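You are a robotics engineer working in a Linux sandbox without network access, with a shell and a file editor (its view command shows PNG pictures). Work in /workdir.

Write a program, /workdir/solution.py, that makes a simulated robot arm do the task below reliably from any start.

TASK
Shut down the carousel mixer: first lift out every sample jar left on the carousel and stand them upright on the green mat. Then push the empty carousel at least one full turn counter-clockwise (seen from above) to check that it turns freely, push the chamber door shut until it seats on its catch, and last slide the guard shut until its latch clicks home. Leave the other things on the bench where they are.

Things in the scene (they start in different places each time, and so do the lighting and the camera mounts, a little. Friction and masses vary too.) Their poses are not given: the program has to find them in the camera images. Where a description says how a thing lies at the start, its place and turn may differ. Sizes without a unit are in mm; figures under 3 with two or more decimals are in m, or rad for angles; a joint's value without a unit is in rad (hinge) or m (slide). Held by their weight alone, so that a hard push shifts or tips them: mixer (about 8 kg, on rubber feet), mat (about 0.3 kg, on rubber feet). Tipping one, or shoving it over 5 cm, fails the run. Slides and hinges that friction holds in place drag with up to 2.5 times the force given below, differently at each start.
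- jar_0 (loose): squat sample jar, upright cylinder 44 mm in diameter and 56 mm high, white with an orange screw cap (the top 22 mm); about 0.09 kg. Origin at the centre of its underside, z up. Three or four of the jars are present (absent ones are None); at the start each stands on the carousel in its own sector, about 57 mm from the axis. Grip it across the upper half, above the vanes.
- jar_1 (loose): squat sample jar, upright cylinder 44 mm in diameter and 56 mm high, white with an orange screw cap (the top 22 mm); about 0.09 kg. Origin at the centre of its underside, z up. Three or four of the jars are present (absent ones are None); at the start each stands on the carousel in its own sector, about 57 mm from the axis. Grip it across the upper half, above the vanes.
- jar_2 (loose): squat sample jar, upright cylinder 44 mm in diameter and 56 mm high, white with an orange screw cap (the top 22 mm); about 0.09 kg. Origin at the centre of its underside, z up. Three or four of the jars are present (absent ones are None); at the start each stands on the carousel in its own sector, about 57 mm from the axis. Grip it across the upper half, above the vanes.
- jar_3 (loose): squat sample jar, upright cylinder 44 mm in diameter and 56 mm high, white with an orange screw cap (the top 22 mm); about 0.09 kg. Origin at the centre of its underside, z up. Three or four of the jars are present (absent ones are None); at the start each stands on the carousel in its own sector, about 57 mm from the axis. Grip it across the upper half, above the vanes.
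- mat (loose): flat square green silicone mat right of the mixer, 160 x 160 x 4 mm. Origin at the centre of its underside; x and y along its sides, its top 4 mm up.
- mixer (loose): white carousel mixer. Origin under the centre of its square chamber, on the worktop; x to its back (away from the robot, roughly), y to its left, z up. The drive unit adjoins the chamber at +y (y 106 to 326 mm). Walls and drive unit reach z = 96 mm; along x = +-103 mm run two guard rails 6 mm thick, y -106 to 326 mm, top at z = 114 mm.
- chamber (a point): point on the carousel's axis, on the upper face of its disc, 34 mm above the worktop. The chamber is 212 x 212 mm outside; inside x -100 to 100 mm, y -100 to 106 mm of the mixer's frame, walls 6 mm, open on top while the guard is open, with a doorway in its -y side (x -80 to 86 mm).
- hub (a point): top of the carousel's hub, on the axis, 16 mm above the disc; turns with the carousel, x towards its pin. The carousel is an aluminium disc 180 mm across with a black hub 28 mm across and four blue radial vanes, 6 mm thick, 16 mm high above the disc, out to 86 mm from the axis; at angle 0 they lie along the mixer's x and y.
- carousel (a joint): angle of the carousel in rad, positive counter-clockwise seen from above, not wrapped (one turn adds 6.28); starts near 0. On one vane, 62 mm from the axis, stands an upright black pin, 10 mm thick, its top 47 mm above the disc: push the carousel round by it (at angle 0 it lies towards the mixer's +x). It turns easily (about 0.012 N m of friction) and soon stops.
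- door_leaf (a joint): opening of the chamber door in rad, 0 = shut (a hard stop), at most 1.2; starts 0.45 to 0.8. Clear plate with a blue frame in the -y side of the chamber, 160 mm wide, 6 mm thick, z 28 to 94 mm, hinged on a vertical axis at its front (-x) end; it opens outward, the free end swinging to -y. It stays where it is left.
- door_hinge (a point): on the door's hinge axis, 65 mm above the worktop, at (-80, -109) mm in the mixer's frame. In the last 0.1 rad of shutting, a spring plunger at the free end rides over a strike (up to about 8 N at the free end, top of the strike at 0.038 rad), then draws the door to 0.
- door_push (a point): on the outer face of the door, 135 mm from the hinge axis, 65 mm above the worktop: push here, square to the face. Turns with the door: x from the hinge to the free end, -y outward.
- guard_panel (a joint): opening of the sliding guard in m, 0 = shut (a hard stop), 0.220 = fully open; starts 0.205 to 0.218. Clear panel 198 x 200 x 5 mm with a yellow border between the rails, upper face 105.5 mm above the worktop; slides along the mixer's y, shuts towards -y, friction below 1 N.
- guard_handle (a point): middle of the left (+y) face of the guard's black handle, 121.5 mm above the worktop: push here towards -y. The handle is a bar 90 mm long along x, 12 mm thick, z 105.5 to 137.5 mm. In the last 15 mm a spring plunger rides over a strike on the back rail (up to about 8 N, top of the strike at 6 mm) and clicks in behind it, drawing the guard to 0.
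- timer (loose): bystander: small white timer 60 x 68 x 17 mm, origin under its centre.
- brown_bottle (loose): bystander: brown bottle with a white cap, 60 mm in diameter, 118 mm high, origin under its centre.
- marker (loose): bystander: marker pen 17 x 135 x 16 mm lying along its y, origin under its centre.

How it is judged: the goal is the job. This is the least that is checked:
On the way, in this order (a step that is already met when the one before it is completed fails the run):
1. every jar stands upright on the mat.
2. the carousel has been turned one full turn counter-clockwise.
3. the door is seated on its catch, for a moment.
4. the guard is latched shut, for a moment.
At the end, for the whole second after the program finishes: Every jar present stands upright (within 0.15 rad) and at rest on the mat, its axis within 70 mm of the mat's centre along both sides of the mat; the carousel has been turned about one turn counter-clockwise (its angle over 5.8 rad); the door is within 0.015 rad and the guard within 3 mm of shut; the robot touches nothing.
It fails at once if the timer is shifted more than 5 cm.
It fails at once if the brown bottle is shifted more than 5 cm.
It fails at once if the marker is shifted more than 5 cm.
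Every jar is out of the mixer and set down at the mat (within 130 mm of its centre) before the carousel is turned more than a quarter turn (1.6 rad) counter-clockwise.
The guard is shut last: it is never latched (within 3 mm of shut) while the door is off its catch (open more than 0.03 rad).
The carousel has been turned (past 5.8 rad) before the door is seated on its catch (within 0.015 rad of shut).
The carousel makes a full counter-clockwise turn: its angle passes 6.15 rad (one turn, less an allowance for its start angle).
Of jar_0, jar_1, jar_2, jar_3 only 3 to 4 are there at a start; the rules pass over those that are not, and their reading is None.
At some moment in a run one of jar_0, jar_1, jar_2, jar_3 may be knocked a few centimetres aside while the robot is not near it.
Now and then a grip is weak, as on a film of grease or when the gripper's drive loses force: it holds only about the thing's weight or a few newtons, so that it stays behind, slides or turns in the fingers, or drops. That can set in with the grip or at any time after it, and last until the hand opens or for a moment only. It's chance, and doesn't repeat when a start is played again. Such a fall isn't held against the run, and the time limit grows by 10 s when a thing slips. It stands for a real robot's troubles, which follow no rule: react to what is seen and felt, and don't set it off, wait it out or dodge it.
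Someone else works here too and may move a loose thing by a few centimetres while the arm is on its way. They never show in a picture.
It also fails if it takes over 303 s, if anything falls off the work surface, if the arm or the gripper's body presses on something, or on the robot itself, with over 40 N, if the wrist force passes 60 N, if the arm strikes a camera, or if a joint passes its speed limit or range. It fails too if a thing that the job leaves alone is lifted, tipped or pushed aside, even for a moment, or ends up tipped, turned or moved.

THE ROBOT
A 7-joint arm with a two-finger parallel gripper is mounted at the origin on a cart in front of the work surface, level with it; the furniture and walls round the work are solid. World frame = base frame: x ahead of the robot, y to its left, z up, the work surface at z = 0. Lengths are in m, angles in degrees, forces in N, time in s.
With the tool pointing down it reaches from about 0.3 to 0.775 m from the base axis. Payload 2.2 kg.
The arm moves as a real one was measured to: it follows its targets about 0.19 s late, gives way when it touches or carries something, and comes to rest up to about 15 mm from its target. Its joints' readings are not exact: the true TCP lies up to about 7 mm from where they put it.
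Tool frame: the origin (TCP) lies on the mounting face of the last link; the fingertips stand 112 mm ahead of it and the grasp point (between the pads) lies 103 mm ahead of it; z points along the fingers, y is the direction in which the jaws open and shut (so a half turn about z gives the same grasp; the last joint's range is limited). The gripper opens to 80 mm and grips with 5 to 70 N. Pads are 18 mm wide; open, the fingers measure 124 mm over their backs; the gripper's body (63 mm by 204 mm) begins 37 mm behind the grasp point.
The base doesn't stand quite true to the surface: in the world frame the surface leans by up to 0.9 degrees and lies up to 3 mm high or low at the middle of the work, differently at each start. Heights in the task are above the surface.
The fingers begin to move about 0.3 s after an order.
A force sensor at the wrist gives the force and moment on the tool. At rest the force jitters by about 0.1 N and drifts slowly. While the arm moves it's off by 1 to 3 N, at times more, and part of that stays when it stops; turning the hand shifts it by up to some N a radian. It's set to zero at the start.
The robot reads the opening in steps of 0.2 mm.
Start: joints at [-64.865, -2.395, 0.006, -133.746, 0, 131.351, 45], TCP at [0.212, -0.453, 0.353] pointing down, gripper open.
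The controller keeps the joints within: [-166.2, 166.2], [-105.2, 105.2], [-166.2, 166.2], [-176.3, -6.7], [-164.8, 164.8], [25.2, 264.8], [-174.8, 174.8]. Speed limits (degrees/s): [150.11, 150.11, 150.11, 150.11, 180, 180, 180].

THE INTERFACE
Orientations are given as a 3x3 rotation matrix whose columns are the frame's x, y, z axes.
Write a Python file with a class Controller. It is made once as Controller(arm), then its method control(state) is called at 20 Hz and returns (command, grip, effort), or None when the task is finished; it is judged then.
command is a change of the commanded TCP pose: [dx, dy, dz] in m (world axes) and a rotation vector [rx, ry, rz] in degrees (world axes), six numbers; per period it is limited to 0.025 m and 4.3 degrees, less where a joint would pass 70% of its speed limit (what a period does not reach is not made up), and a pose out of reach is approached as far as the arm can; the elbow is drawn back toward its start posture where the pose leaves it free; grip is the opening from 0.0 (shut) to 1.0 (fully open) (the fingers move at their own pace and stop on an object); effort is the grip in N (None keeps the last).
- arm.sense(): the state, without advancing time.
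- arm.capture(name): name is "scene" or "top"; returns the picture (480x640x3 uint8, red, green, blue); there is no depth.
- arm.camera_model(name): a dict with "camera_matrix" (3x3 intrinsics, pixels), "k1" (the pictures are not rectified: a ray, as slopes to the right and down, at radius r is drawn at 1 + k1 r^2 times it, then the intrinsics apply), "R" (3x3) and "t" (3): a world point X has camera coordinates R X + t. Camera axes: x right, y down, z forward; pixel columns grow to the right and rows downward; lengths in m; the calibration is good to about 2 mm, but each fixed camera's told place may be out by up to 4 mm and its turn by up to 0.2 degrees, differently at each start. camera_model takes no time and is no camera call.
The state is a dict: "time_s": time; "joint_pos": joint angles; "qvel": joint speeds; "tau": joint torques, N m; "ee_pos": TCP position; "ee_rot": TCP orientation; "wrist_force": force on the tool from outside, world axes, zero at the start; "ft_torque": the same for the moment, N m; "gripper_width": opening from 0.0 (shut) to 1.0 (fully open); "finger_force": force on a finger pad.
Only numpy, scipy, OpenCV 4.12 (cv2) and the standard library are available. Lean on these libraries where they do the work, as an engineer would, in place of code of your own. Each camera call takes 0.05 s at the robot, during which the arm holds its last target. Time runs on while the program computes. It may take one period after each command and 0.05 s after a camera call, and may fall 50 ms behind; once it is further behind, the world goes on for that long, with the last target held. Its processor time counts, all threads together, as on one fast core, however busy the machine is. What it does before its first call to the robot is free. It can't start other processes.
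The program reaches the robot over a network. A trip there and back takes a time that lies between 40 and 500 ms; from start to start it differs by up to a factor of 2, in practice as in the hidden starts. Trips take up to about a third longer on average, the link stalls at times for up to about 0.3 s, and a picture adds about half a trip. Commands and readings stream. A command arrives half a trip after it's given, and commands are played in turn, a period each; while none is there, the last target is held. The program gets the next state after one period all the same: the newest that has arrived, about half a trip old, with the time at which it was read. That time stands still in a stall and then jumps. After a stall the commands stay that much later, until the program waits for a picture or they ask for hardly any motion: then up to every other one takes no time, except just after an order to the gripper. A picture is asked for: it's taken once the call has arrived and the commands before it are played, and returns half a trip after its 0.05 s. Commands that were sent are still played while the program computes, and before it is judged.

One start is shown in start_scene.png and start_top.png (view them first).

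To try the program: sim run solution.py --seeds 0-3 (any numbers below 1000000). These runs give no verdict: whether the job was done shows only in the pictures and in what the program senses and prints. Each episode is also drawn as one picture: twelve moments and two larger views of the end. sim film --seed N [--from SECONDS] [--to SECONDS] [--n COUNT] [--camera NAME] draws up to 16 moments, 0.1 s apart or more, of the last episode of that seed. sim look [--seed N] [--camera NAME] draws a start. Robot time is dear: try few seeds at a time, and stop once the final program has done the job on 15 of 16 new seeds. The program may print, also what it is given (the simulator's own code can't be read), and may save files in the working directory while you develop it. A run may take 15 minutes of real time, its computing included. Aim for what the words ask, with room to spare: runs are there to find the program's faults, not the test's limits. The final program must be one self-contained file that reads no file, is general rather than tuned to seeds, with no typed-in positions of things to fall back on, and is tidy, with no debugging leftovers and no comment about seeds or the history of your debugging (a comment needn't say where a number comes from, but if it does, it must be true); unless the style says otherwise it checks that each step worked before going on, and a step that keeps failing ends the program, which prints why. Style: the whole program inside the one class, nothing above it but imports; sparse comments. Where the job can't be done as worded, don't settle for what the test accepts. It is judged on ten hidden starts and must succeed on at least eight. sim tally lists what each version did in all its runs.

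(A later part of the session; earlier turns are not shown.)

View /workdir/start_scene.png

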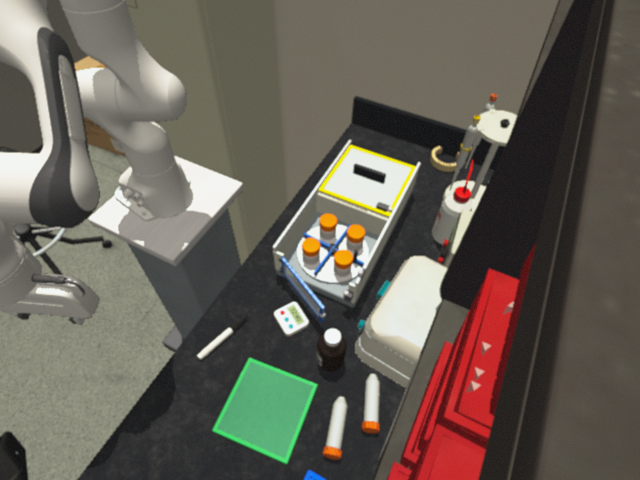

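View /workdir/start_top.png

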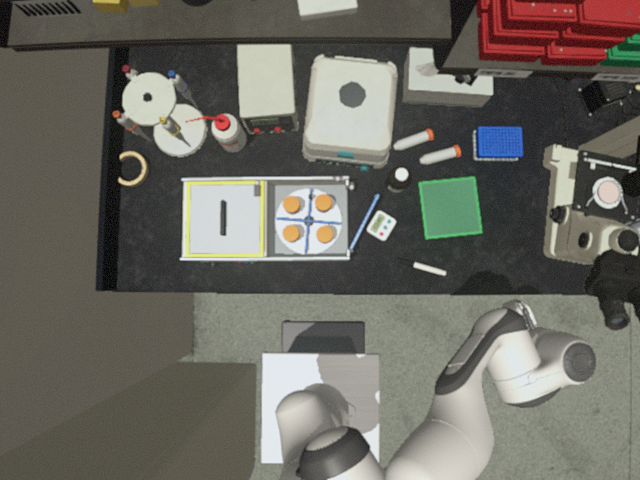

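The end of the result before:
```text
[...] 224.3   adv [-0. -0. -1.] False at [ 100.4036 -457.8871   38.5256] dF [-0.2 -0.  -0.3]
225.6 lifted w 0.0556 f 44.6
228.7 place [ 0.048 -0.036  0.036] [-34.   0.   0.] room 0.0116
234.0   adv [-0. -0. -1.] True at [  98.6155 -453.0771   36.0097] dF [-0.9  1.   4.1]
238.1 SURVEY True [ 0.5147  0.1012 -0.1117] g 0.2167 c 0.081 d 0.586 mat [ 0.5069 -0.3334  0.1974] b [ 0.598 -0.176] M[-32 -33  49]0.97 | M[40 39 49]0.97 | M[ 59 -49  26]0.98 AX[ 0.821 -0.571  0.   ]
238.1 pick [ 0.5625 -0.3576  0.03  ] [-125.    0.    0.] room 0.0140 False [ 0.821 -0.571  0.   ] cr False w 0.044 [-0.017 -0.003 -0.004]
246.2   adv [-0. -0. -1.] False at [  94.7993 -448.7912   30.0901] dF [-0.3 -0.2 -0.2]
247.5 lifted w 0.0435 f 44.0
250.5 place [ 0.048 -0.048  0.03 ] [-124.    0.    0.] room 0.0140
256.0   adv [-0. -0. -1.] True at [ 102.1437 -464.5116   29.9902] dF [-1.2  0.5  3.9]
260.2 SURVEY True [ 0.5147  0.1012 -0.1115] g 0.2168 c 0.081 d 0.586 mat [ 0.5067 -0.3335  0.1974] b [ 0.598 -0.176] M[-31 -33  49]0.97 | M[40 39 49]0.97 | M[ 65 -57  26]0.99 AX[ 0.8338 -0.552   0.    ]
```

```bash
cd /workdir && cat -n solution.py | sed -n 1,520p
```

```bash
cd /workdir && cat -n solution.py | sed -n 520,800p
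```

```bash
cd /workdir && cat -n solution.py | sed -n '800,$p'; cat wrap.txt drop.txt; sim tally
```

```text
     1	from collections import Counter, deque
     2	from types import SimpleNamespace
     3	
     4	import cv2
     5	import numpy as np
     6	from scipy.ndimage import map_coordinates
     7	from scipy.optimize import least_squares, minimize
     8	from scipy.spatial.transform import Rotation
     9	
    10	
    11	class Controller:
    12	    """Shuts down the carousel mixer: look, do the next unfinished step, look again.
    13	
    14	    Things are located in the top camera's frame, with z above the worktop; touching the
    15	    mixer ties that frame to the arm's. A hand pose is the grasp point and the angles
    16	    (yaw of the jaw axis, lean about the jaw axis, roll). Units are m, rad, N and s.
    17	    """
    18	
    19	    DT = 0.05
    20	    LAG = 8                      # periods between a command and its reading
    21	    GRASP, TIP = 0.103, 0.009    # TCP to grasp point, grasp point to fingertips
    22	    PAD = 0.009                  # half width of a finger
    23	    OPEN, SPAN, EFFORT = 0.070, 0.080, 45.0
    24	    EMPTY = 0.025                # fingers closer than this hold no jar
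    25	    TRAVEL = 0.195               # grasp point height at which a held jar clears everything
    26	    LOOKOUT = (0.28, -0.19, 0.22)            # hand out of both cameras' way
    27	    BENCH = (0.31, 0.79, -0.74, 0.58)        # x and y ranges searched
    28	    UP = np.array([0.0, 0.0, 1.0])
    29	    DOWNWARD = np.array([[0.0, 1.0, 0.0], [1.0, 0.0, 0.0], [0.0, 0.0, -1.0]])
    30	
    31	    # Modified Denavit-Hartenberg rows (a, d, alpha in quarter turns), joint ranges, joint speeds used.
    32	    LINKS = ((0, 0.333, 0), (0, 0, -1), (0, 0.316, 1), (0.0825, 0, 1),
    33	             (-0.0825, 0.384, -1), (0, 0, 1), (0.088, 0.107, 1))
    34	    RANGES = np.radians([[-166.2, -105.2, -166.2, -176.3, -164.8, 25.2, -174.8],
    35	                         [166.2, 105.2, 166.2, -6.7, 164.8, 264.8, 174.8]])
    36	    JOINT_SPEEDS = np.radians([75, 75, 75, 80, 80, 80, 90])
    37	
    38	    JAR_R, JAR_H, CAP_H = 0.022, 0.056, 0.022
    39	    FLOOR_Z, DISC_Z, VANE_Z, PIN_Z, PIN_R = 0.028, 0.034, 0.050, 0.081, 0.062
    40	    DOOR_Z, PANEL_Z, RAIL_Z, MAT_Z, BOTTLE_Z = 0.094, 0.1055, 0.114, 0.004, 0.118
    41	    HINGE = np.array([-0.080, -0.109, 0.0])
    42	
    43	    class Retry(Exception):
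    44	        """This attempt at a step went wrong."""
    45	
    46	    class Failure(Exception):
    47	        """The job cannot be finished."""
    48	
    49	    def __init__(self, arm):
    50	        self.arm = arm
    51	        self.cameras = {name: dict(arm.camera_model(name)) for name in ("top", "scene")}
    52	        self.angles = None
    53	        self.offset, self.slope = np.zeros(3), np.zeros(2)
    54	        self.opening, self.holding = self.SPAN, False
    55	        self.carousel, self.covered, self.failed_grasps = 0.0, False, []
    56	        self.readings, self.targets = deque(maxlen=4), deque(maxlen=self.LAG + 4)
    57	        self.job = self.run()
    58	
    59	    def control(self, state):
    60	        self.state = state
    61	        self.hand = state["ee_pos"] + self.GRASP * state["ee_rot"][:, 2]
    62	        self.fresh = not self.readings or state["time_s"] > self.readings[-1][0]
    63	        if self.fresh:
    64	            self.readings.append((state["time_s"], self.hand, np.array(state["wrist_force"])))
    65	        try:
    66	            next(self.job)
    67	        except StopIteration:
    68	            return None
    69	        except (self.Failure, self.Retry) as reason:
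    70	            print(f"Stopped: {reason}")
    71	            return None
    72	        return self.servo(), self.opening / self.SPAN, self.EFFORT
    73	
    74	    # ---- the job ----
    75	
    76	    def run(self):
    77	        self.take_over()
    78	        self.first_survey()
    79	        full_turn = max(self.carousel, 0.0) + 2 * np.pi
    80	        calibrated, attempts = False, Counter()
    81	        while True:
    82	            astray = [jar for jar in self.jars if not self.on_mat(jar)]
    83	            if not calibrated:
    84	                name, allowed, step = "locating the mixer by touch", 3, self.calibrate()
    85	            elif astray:
    86	                name, allowed, step = "moving the jars", 11, self.move_jar(astray)
    87	            elif self.carousel < full_turn + 0.1:
    88	                name, allowed, step = "turning the carousel", 5, self.turn_carousel(full_turn + 0.55)
    89	            elif self.door > 0.045:
    90	                name, allowed, step = "shutting the door", 3, self.shut_door(attempts["shutting the door"] > 0)
    91	            elif self.guard > 0.004:
    92	                name, allowed, step = "shutting the guard", 3, self.shut_guard(attempts["shutting the guard"] > 0)
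    93	            else:
    94	                print("Done: jars on the mat, carousel turned, door and guard shut.")
    95	                return
    96	            if attempts[name] == allowed:
    97	                raise self.Failure(f"{name} has not worked in {allowed} attempts")
    98	            attempts[name] += 1
    99	            mixer, finished = self.mixer, True
   100	            try:
   101	                yield from step
   102	            except self.Retry as reason:
   103	                self.report(f"{name}: {reason}")
   104	                finished = False
   105	                yield from self.yield_to_contact()
   106	            yield from self.withdraw()
   107	            yield from self.survey_patiently()
   108	            if not calibrated:
   109	                calibrated = finished and np.linalg.norm((self.mixer - mixer)[:2]) < 0.003
   110	
   111	    def calibrate(self):
   112	        """Touch the guard, the rails and the chamber's left wall with the shut fingers."""
   113	        self.opening = 0.0
   114	        self.offset, self.slope = np.zeros(3), np.zeros(2)
   115	        ex, ey = self.rot(self.mixer[2])[:, 0], self.rot(self.mixer[2])[:, 1]
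   116	
   117	        tops = [self.on_mixer([0.0, 0.145, self.PANEL_Z + self.TIP])]
   118	        yield from self.travel(tops[0], self.upright(self.mixer[2] + np.pi / 2))
   119	        felt = [(yield from self.touch(tops[0], -self.UP, 0.022))]
   120	        self.offset[2] = felt[0][2] - tops[0][2]
   121	
   122	        rail = self.on_mixer([-0.100 + self.PAD, 0.030, 0.107 + self.TIP])
   123	        yield from self.travel(rail + 0.022 * ex, self.angles, 0.135)
   124	        self.offset += ex * (((yield from self.touch(rail, -ex, 0.022)) - self.to_arm(rail)) @ ex)
   125	
   126	        wall = max(self.on_mixer([[x, 0.106 - self.PAD, 0.089 + self.TIP] for x in (0.0, -0.04, 0.04)]),
   127	                   key=lambda spot: min(np.linalg.norm(spot - jar.cap) for jar in self.jars))
   128	        yield from self.travel(wall - 0.020 * ey, self.upright(self.mixer[2]), 0.135)
   129	        self.offset += ey * (((yield from self.touch(wall, ey, 0.020)) - self.to_arm(wall)) @ ey)
   130	
   131	        for x in (-0.103, 0.103):
   132	            tops.append(self.on_mixer([x, -0.045, self.RAIL_Z + self.TIP]))
   133	            yield from self.travel(tops[-1], self.angles, 0.146)
   134	            felt.append((yield from self.touch(tops[-1], -self.UP, 0.015)))
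   135	        tops, felt = np.array(tops), np.array(felt)
   136	        plane = np.linalg.solve(np.c_[tops[:, :2], np.ones(3)], felt[:, 2] - tops[:, 2])
   137	        if np.linalg.norm(plane[:2]) > 0.04 or np.abs(self.offset[:2]).max() > 0.017:
   138	            raise self.Retry("what was felt does not fit what is seen")
   139	        self.slope, self.offset[2] = plane[:2], plane[2]
   140	
   141	    def move_jar(self, astray):
   142	        plans = [(self.plan_grasp(jar), jar) for jar in astray]
   143	        fallen = [(grasp, jar) for grasp, jar in plans if not jar.upright and grasp.room > 0.004]
   144	        grasp, jar = max(fallen or plans, key=lambda plan: plan[0].merit)
   145	        if grasp.room < -0.012:
   146	            raise self.Failure("a jar lies where there is no room for the hand")
   147	        self.failed_grasps.append(grasp)
   148	        yield from self.pick(jar, grasp)
   149	        self.failed_grasps.pop()
   150	        yield from self.lift(grasp)
   151	        for attempt in range(3):
   152	            try:
   153	                yield from self.deliver(jar, grasp, check_mat=attempt < 2)
   154	                return
   155	            except self.Retry as reason:
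   156	                if not self.holding:
   157	                    raise
   158	                self.report(reason)
   159	                yield from self.yield_to_contact()
   160	                if not self.holding:
   161	                    return
   162	        raise self.Failure("the held jar cannot be set down on the mat")
   163	
   164	    def pick(self, jar, grasp):
   165	        self.opening = grasp.opening
   166	        yield from self.travel(grasp.point, grasp.angles)
   167	        if jar.upright:
   168	            cap, fill = self.track_cap(self.look("scene"), jar.cap)
   169	            if fill > 0.85 and np.linalg.norm(cap - jar.cap) > 0.008:
   170	                raise self.Retry("the jar has been moved")
   171	        goal = self.to_arm(grasp.point)
   172	        above, speed, threshold = jar.cap[2] + (0.025 if jar.upright else 0.039), 0.035, 4.5
   173	        if self.in_chamber(jar.cap) and grasp.room < 0.004:     # a finger may have to slide down a wall
   174	            above, speed, threshold = self.RAIL_Z + 0.005, 0.014, 8.0
   175	        gap = above + self.TIP - grasp.point[2]
   176	        yield from self.move(goal + gap * self.UP, self.angles, 0.12, limit=10.0)
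   177	        yield from self.settle()
   178	        if (yield from self.advance(-self.UP, gap, speed, threshold)):
   179	            if self.hand[2] - goal[2] > 0.008:
   180	                raise self.Retry("the hand met something on the way down")
   181	            self.set_target(self.hand)
   182	        else:
   183	            yield from self.settle(0.002, 1.0)
   184	        tolerance = 0.004 if jar.upright and not grasp.cramped else 0.009
   185	        for attempt in range(3):
   186	            yield from self.close()
   187	            gripped = -tolerance < self.width() - grasp.width < 0.004
   188	            if gripped and (attempt == 2 or self.state["finger_force"] > 0.5 * self.EFFORT):
   189	                self.holding = True
   190	                return
   191	            self.opening = grasp.opening
   192	            yield from self.wait(0.9)
   193	            if not gripped:
   194	                raise self.Retry("the fingers did not close on the jar")
   195	            self.report("the grip feels weak, gripping again")
   196	
   197	    def lift(self, grasp):
   198	        try:
   199	            yield from self.rise(self.TRAVEL, 0.12)
   200	        except self.Retry:
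   201	            if self.holding:      # caught on something: let go rather than pull
   202	                self.failed_grasps.append(grasp)
   203	                yield from self.yield_to_contact()
   204	                self.holding, self.opening = False, grasp.opening
   205	                yield from self.wait(0.9)
   206	            raise
   207	
   208	    def close(self):
   209	        self.opening, wide, widths = 0.0, self.opening, deque(maxlen=4)
   210	        for _ in range(50):
   211	            yield
   212	            if self.fresh:
   213	                widths.append(self.width())
   214	            if len(widths) == 4 and np.ptp(widths) < 0.001 and widths[-1] < wide - 0.004:
   215	                return
   216	
   217	    def deliver(self, jar, grasp, check_mat):
   218	        """Carry the held jar past the bottle, look at the mat on the way, and set it down."""
   219	        others = [other for other in self.jars if other is not jar]
   220	        halt = [min(self.mat[0], self.bottle[0] - 0.085), self.mat[1] + 0.18]
   221	        yield from self.rise(self.TRAVEL, 0.12)
   222	        yield from self.move(self.to_arm([*halt, self.TRAVEL]), self.angles, 0.25)
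   223	        self.refresh_mat(others)
   224	        release = self.plan_release(jar, grasp, others)
   225	        yield from self.travel(release.point, release.angles, speed=0.25)
   226	        mat = self.find_mat(self.look("scene"))
   227	        if check_mat and mat is not None and np.linalg.norm(mat[:2] - self.mat[:2]) > 0.010:
   228	            raise self.Retry("the mat has been moved")
   229	        goal = self.to_arm(release.point)
   230	        yield from self.move(goal + 0.026 * self.UP, self.angles, 0.14, limit=10.0)
   231	        yield from self.settle(0.003, 1.0)
   232	        if (yield from self.advance(-self.UP, 0.042, 0.025, 3.5)) and self.hand[2] - goal[2] > 0.024:
   233	            raise self.Retry("the jar met something on the way down")
   234	        self.set_target(self.hand)
   235	        self.holding, self.opening = False, release.opening
   236	        yield from self.wait(1.0)
   237	
   238	    def turn_carousel(self, goal):
   239	        """Push the pin round by less than a turn, so that the next look can count the angle.
   240	
   241	        The hand turns with the carousel, to keep the fingers' flat side square to the pin's
   242	        path, and is rolled inward, to keep its body above the rails.
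   243	        """
   244	        start = self.carousel
   245	        wrist = self.wrist_angle(self.mixer[2] + start, self.mixer)
   246	        flips = np.ceil((wrist - 3.05) / np.pi)
   247	        sweep = min(goal - start, 3.7, wrist - flips * np.pi + 2.6)
   248	        least_yaw = self.yaw_for_wrist(2.6, self.mixer)
   249	
   250	        def pose(angle, gap=0.0):
   251	            point = self.on_mixer(self.rot(angle) @ [self.PIN_R - 0.004, -0.005 - self.PAD - gap, 0.076])
   252	            yaw = max(self.mixer[2] + angle + flips * np.pi, least_yaw)
   253	            return point, np.array([yaw, 0.0, -0.42 * (-1) ** flips])
   254	
   255	        def path(u):
   256	            travelled = u * (sweep + 0.2) - 0.2
   257	            point, angles = pose(start + max(travelled, 0.0), -min(travelled, 0.0) * self.PIN_R)
   258	            return self.to_arm(point), angles
   259	
   260	        self.opening = 0.003
   261	        behind, angles = pose(start, 0.2 * self.PIN_R)
   262	        yield from self.travel(behind, angles)
   263	        yield from self.lower(behind, 0.032)
   264	        yield from self.follow(path, (sweep + 0.2) / 0.55, limit=10.0)
   265	        yield from self.wait(0.4)
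   266	        self.carousel += sweep / 2
   267	        yield from self.move(self.to_arm(pose(start + sweep, 0.012)[0]), self.angles, 0.05)
   268	
   269	    def shut_door(self, firmly):
   270	        def pusher(opening, standoff):
   271	            return self.on_mixer(self.HINGE + self.rot(-opening) @ [0.140, -0.003 - standoff, 0.076 + self.TIP])
   272	
   273	        start, end = self.door, min(self.door, 0.16)
   274	        path = np.array([pusher(angle, 0.036) for angle in np.linspace(start, 0.0, 8)])
   275	        turns = np.radians(np.arange(-90, 90, 15))
   276	        obstacles = self.obstacles(self.jars, path[0], door=False)
   277	        room = [self.clearance(path, (self.mixer[2] + np.pi / 2 + turn, 0, 0), 0.0, obstacles).min()
   278	                for turn in turns]
   279	        turn = turns[np.argmax(np.minimum(room, 0.02) - 0.002 * np.abs(turns))]
   280	        angles = self.upright(self.mixer[2] + np.pi / 2 + turn)
   281	        finger = 0.017 * abs(np.cos(turn)) + self.PAD * abs(np.sin(turn))
   282	
   283	        def swing(u):
   284	            return self.to_arm(pusher(start + u * (end - start), 0.036 + u * (finger - 0.036))), angles
   285	
   286	        self.opening = 0.0
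   287	        yield from self.travel(path[0], angles)
   288	        yield from self.lower(path[0], 0.034)
   289	        yield from self.follow(swing, 0.6 + (start - end) * 0.140 / 0.06, limit=15.0)
   290	        yield from self.press(pusher(0.0, finger), self.rot(self.mixer[2])[:, 1], firmly)
   291	
   292	    def shut_guard(self, firmly):
   293	        def pusher(opening):
   294	            return self.on_mixer([0.0, opening + 0.006 + self.PAD, 0.118 + self.TIP])
   295	
   296	        start = pusher(self.guard + 0.018)
   297	        self.opening, self.covered = 0.0, True
   298	        yield from self.travel(start, self.upright(self.mixer[2]))
   299	        yield from self.lower(start, 0.034)
   300	        yield from self.move(self.to_arm(pusher(0.020)), self.angles, 0.07, limit=15.0)
   301	        yield from self.press(pusher(0.0), -self.rot(self.mixer[2])[:, 1], firmly)
   302	
   303	    def withdraw(self):
   304	        yield from self.rise(self.TRAVEL, 0.15)
   305	        yaw = np.clip(self.angles[0], self.yaw_for_wrist(2.4, self.LOOKOUT), self.yaw_for_wrist(-2.4, self.LOOKOUT))
   306	        yield from self.fly(np.array(self.LOOKOUT), np.array([yaw, 0.0, 0.0]), 0.35)
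   307	
   308	    def report(self, message):
   309	        print(f"{self.state['time_s']:.0f} s: {message}")
   310	
   311	    # ---- motion ----
   312	
   313	    def take_over(self):
   314	        """Make the measured pose the target; also after the arm has left out part of a command."""
   315	        rotation = np.array(self.state["ee_rot"])
   316	        self.sent = (np.array(self.state["ee_pos"]), rotation)
   317	        yaw = self.yaw_for_wrist(np.radians(self.state["joint_pos"][6]), self.hand)
   318	        if self.angles is not None:
   319	            yaw = self.angles[0]
   320	        self.angles = Rotation.from_matrix(rotation @ self.DOWNWARD.T).as_euler("ZXY")
   321	        self.angles[0] = yaw + self.wrap(self.angles[0] - yaw)
   322	        self.trim, self.trim_turn = np.zeros(3), np.zeros(3)
   323	        self.set_target(self.hand)
   324	
   325	    def set_target(self, point):
   326	        self.point = np.array(point)
   327	        self.targets.extend([np.r_[self.point, self.angles]] * self.targets.maxlen)
   328	
   329	    def servo(self):
   330	        """Command the target plus an integral trim against the joints' friction."""
   331	        self.targets.append(np.r_[self.point, self.angles])
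   332	        due, change = self.targets[3], self.targets[6] - self.targets[0]
   333	        step = np.linalg.norm(change[:3])
   334	        swing = np.abs(change[3:]).max()
   335	        if self.fresh and step < 0.045 and swing < 0.2:
   336	            error = due[:3] - self.hand
   337	            if step > 1e-4:
   338	                error -= change[:3] * (error @ change[:3]) / step ** 2
   339	            self.trim = np.clip(self.trim + 1.6 * self.DT * np.clip(error, -0.006, 0.006), -0.025, 0.025)
   340	        if self.fresh and step < 0.045 and swing < 0.05:
   341	            turn = Rotation.from_matrix(self.orientation(due[3:]) @ self.state["ee_rot"].T).as_rotvec()
   342	            self.trim_turn = np.clip(self.trim_turn + 1.0 * self.DT * np.clip(turn, -0.02, 0.02), -0.04, 0.04)
   343	        rotation = Rotation.from_rotvec(self.trim_turn).as_matrix() @ self.orientation(self.angles)
   344	        tcp = self.point + self.trim - self.GRASP * rotation[:, 2]
   345	        shift, turn = tcp - self.sent[0], Rotation.from_matrix(rotation @ self.sent[1].T).as_rotvec(degrees=True)
   346	        shift *= 0.024 / max(np.linalg.norm(shift), 0.024)
   347	        turn *= 4.2 / max(np.linalg.norm(turn), 4.2)
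   348	        self.sent = (self.sent[0] + shift, Rotation.from_rotvec(turn, degrees=True).as_matrix() @ self.sent[1])
   349	        return np.r_[shift, turn]
   350	
   351	    def tick(self):
   352	        yield
   353	        if self.holding and self.width() < self.EMPTY:
   354	            self.holding = False
   355	            raise self.Retry("the jar slipped out of the fingers")
   356	
   357	    def wait(self, seconds):
   358	        for _ in range(round(seconds / self.DT)):
   359	            yield from self.tick()
   360	
   361	    def follow(self, path, seconds, limit=18.0):
   362	        """Run along path(0..1) with ramped speed; give up if the wrist force changes by the limit."""
   363	        count = max(int(np.ceil(seconds / self.DT)), 1)
   364	        ramp = np.hanning(11)[1:-1]
   365	        progress = np.cumsum(np.convolve(np.ones(count), ramp))
   366	        rest = self.force()
   367	        for u in progress / progress[-1]:
   368	            self.point, self.angles = path(u)
   369	            yield from self.tick()
   370	            rest = rest + 0.02 * (self.force() - rest)     # the sensor drifts as the hand turns
   371	            self.check_force(rest, limit)
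   372	
   373	    def check_force(self, rest, limit):
   374	        if np.linalg.norm(self.force() - rest) > limit:
   375	            raise self.Retry("the hand met unexpected resistance")
   376	
   377	    def move(self, point, angles, speed, limit=18.0):
   378	        """A straight move, slowed wherever a joint would have to hurry."""
   379	        origin, heading = self.point, self.angles
   380	        seconds = max(np.linalg.norm(point - origin) / speed, np.linalg.norm(angles - heading) / 1.1, self.DT)
   381	        shares = np.linspace(0, 1, 5 + int(8 * seconds))
   382	        joints = self.joint_path(point, angles, shares)
   383	        needed = (np.abs(np.diff(joints, axis=0)) / self.JOINT_SPEEDS).max(1)
   384	        times = np.r_[0, np.cumsum(np.maximum(needed, seconds * shares[1]))]
   385	
   386	        def path(u):
   387	            share = np.interp(u * times[-1], times, shares)
   388	            return origin + share * (point - origin), heading + share * (angles - heading)
   389	
   390	        yield from self.follow(path, times[-1], limit)
   391	
   392	    def fly(self, point, angles, speed):
   393	        """Move through free space and make sure that the hand has arrived."""
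   394	        for _ in range(3):
   395	            rest = self.force()
   396	            yield from self.move(point, angles, speed)
   397	            yield from self.wait(0.2)
   398	            for _ in range(30):
   399	                turn = Rotation.from_matrix(self.state["ee_rot"] @ self.orientation(angles).T).magnitude()
   400	                if np.linalg.norm(self.hand - point) < 0.014 and turn < 0.06:
   401	                    return
   402	                yield from self.tick()
   403	                self.check_force(rest, 14.0)
   404	            self.take_over()
   405	            speed /= 2
   406	        raise self.Retry("the arm does not reach its target")
   407	
   408	    def rise(self, height, speed):
   409	        climb = height + self.to_arm([*self.point[:2], 0.0])[2] - self.point[2]
   410	        if climb > 0.003:
   411	            yield from self.move(self.point + climb * self.UP, self.angles, speed)
   412	
   413	    def travel(self, point, angles, height=TRAVEL, speed=0.35):
   414	        yield from self.rise(height, 0.12)
   415	        yield from self.fly(self.to_arm([point[0], point[1], height]), angles, speed)
   416	
   417	    def settle(self, tolerance=0.0015, timeout=2.0):
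   418	        rest = self.force()
   419	        for count in range(self.LAG + round(timeout / self.DT)):
   420	            if count >= self.LAG and np.linalg.norm(self.hand - self.point) < tolerance:
   421	                return
   422	            yield from self.tick()
   423	            self.check_force(rest, 12.0)
   424	        if np.linalg.norm(self.hand - self.point) > 0.012:
   425	            raise self.Retry("the hand does not settle on its target")
   426	
   427	    def advance(self, direction, distance, speed, threshold):
   428	        """Creep until the hand is held up by more than the threshold force; tell whether it was."""
   429	        origin, rest = self.point, self.force()
   430	        for count in range(1, int(distance / speed / self.DT) + self.LAG):
   431	            self.point = origin + direction * min(count * speed * self.DT, distance)
   432	            yield from self.tick()
   433	            (then, before, _), (now, here, _) = self.readings[0], self.readings[-1]
   434	            stalled = (here - before) @ direction < 0.4 * speed * (now - then)
   435	            resistance = (rest - self.force()) @ direction
   436	            if resistance > threshold + (0.0 if stalled else 6.0):
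   437	                return True
   438	        return False
   439	
   440	    def touch(self, expected, direction, margin):
   441	        """Feel for a surface near the expected point and return the grasp point at contact."""
   442	        start = self.to_arm(expected) - margin * direction
   443	        yield from self.move(start, self.angles, 0.12, limit=10.0)
   444	        yield from self.settle(0.003, 1.0)
   445	        if not (yield from self.advance(direction, 2 * margin + 0.01, 0.022, 4.0)):
   446	            raise self.Retry("nothing was felt where the mixer is seen")
   447	        contact = self.hand
   448	        yield from self.move(contact - 0.008 * direction, self.angles, 0.08)
   449	        return contact
   450	
   451	    def lower(self, point, gap):
   452	        yield from self.move(self.to_arm(point) + gap * self.UP, self.angles, 0.14, limit=10.0)
   453	        yield from self.settle(0.002)
   454	        if (yield from self.advance(-self.UP, gap, 0.035, 4.5)):
   455	            raise self.Retry("the hand met something on the way down")
   456	        yield from self.settle(0.002, 0.6)
   457	
   458	    def press(self, home, direction, firmly):
   459	        """Push over a catch until the stop behind it is felt, then back off."""
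   460	        yield from self.wait(0.3)
   461	        home, rest = self.to_arm(home), self.force()
   462	        for _ in range(110):
   463	            self.point = self.point + direction * 0.025 * self.DT
   464	            yield
   465	            arrived = (home - self.hand) @ direction < 0.004 and not firmly
   466	            if (rest - self.force()) @ direction > (12.0 if arrived else 34.0):
   467	                break
   468	        else:
   469	            raise self.Retry("the stop was not felt")
   470	        yield from self.move(self.hand - 0.015 * direction, self.angles, 0.09, limit=45.0)
   471	        yield from self.wait(0.2)
   472	
   473	    def yield_to_contact(self):
   474	        held, self.holding = self.holding, False
   475	        yield from self.wait(0.4)
   476	        self.set_target(self.hand)
   477	        self.trim = np.zeros(3)
   478	        yield from self.wait(0.4)
   479	        self.holding = held and self.width() > self.EMPTY
   480	
   481	    def width(self):
   482	        return self.state["gripper_width"] * self.SPAN
   483	
   484	    def force(self):
   485	        return np.mean([reading[2] for reading in self.readings][-2:], axis=0)
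   486	
   487	    # ---- geometry and planning ----
   488	
   489	    @staticmethod
   490	    def rot(yaw):
   491	        return np.array([[np.cos(yaw), -np.sin(yaw), 0.0], [np.sin(yaw), np.cos(yaw), 0.0], [0.0, 0.0, 1.0]])
   492	
   493	    @staticmethod
   494	    def wrap(angle, period=2 * np.pi):
   495	        return (angle + period / 2) % period - period / 2
   496	
   497	    def orientation(self, angles):
   498	        return Rotation.from_euler("ZXY", angles).as_matrix() @ self.DOWNWARD
   499	
   500	    def kinematics(self, joints):
   501	        """Grasp point, tool orientation and Jacobian."""
   502	        point, rotation, origins, axes = np.zeros(3), np.eye(3), [], []
   503	        for (a, d, alpha), joint in zip(self.LINKS, joints):
   504	            point = point + a * rotation[:, 0]
   505	            if alpha:
   506	                rotation = rotation @ [[1, 0, 0], [0, 0, -alpha], [0, alpha, 0]]
   507	            point = point + d * rotation[:, 2]
   508	            rotation = rotation @ self.rot(joint)
   509	            origins.append(point)
   510	            axes.append(rotation[:, 2])
   511	        point = point + self.GRASP * rotation[:, 2]
   512	        return point, rotation @ self.rot(-np.pi / 4), np.c_[np.cross(axes, point - np.array(origins)), axes].T
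   513	
   514	    def joint_path(self, point, angles, shares):
   515	        """Roughly the joint angles along a straight move from the present target."""
   516	        joints, path = np.radians(self.state["joint_pos"]), []
   517	        for share in np.r_[0.0, shares]:
   518	            here, rotation, jacobian = self.kinematics(joints)
   519	            turn = self.orientation(self.angles + share * (angles - self.angles)) @ rotation.T
   520	            error = np.r_[self.point + share * (point - self.point) - here, cv2.Rodrigues(turn)[0].ravel()]
```

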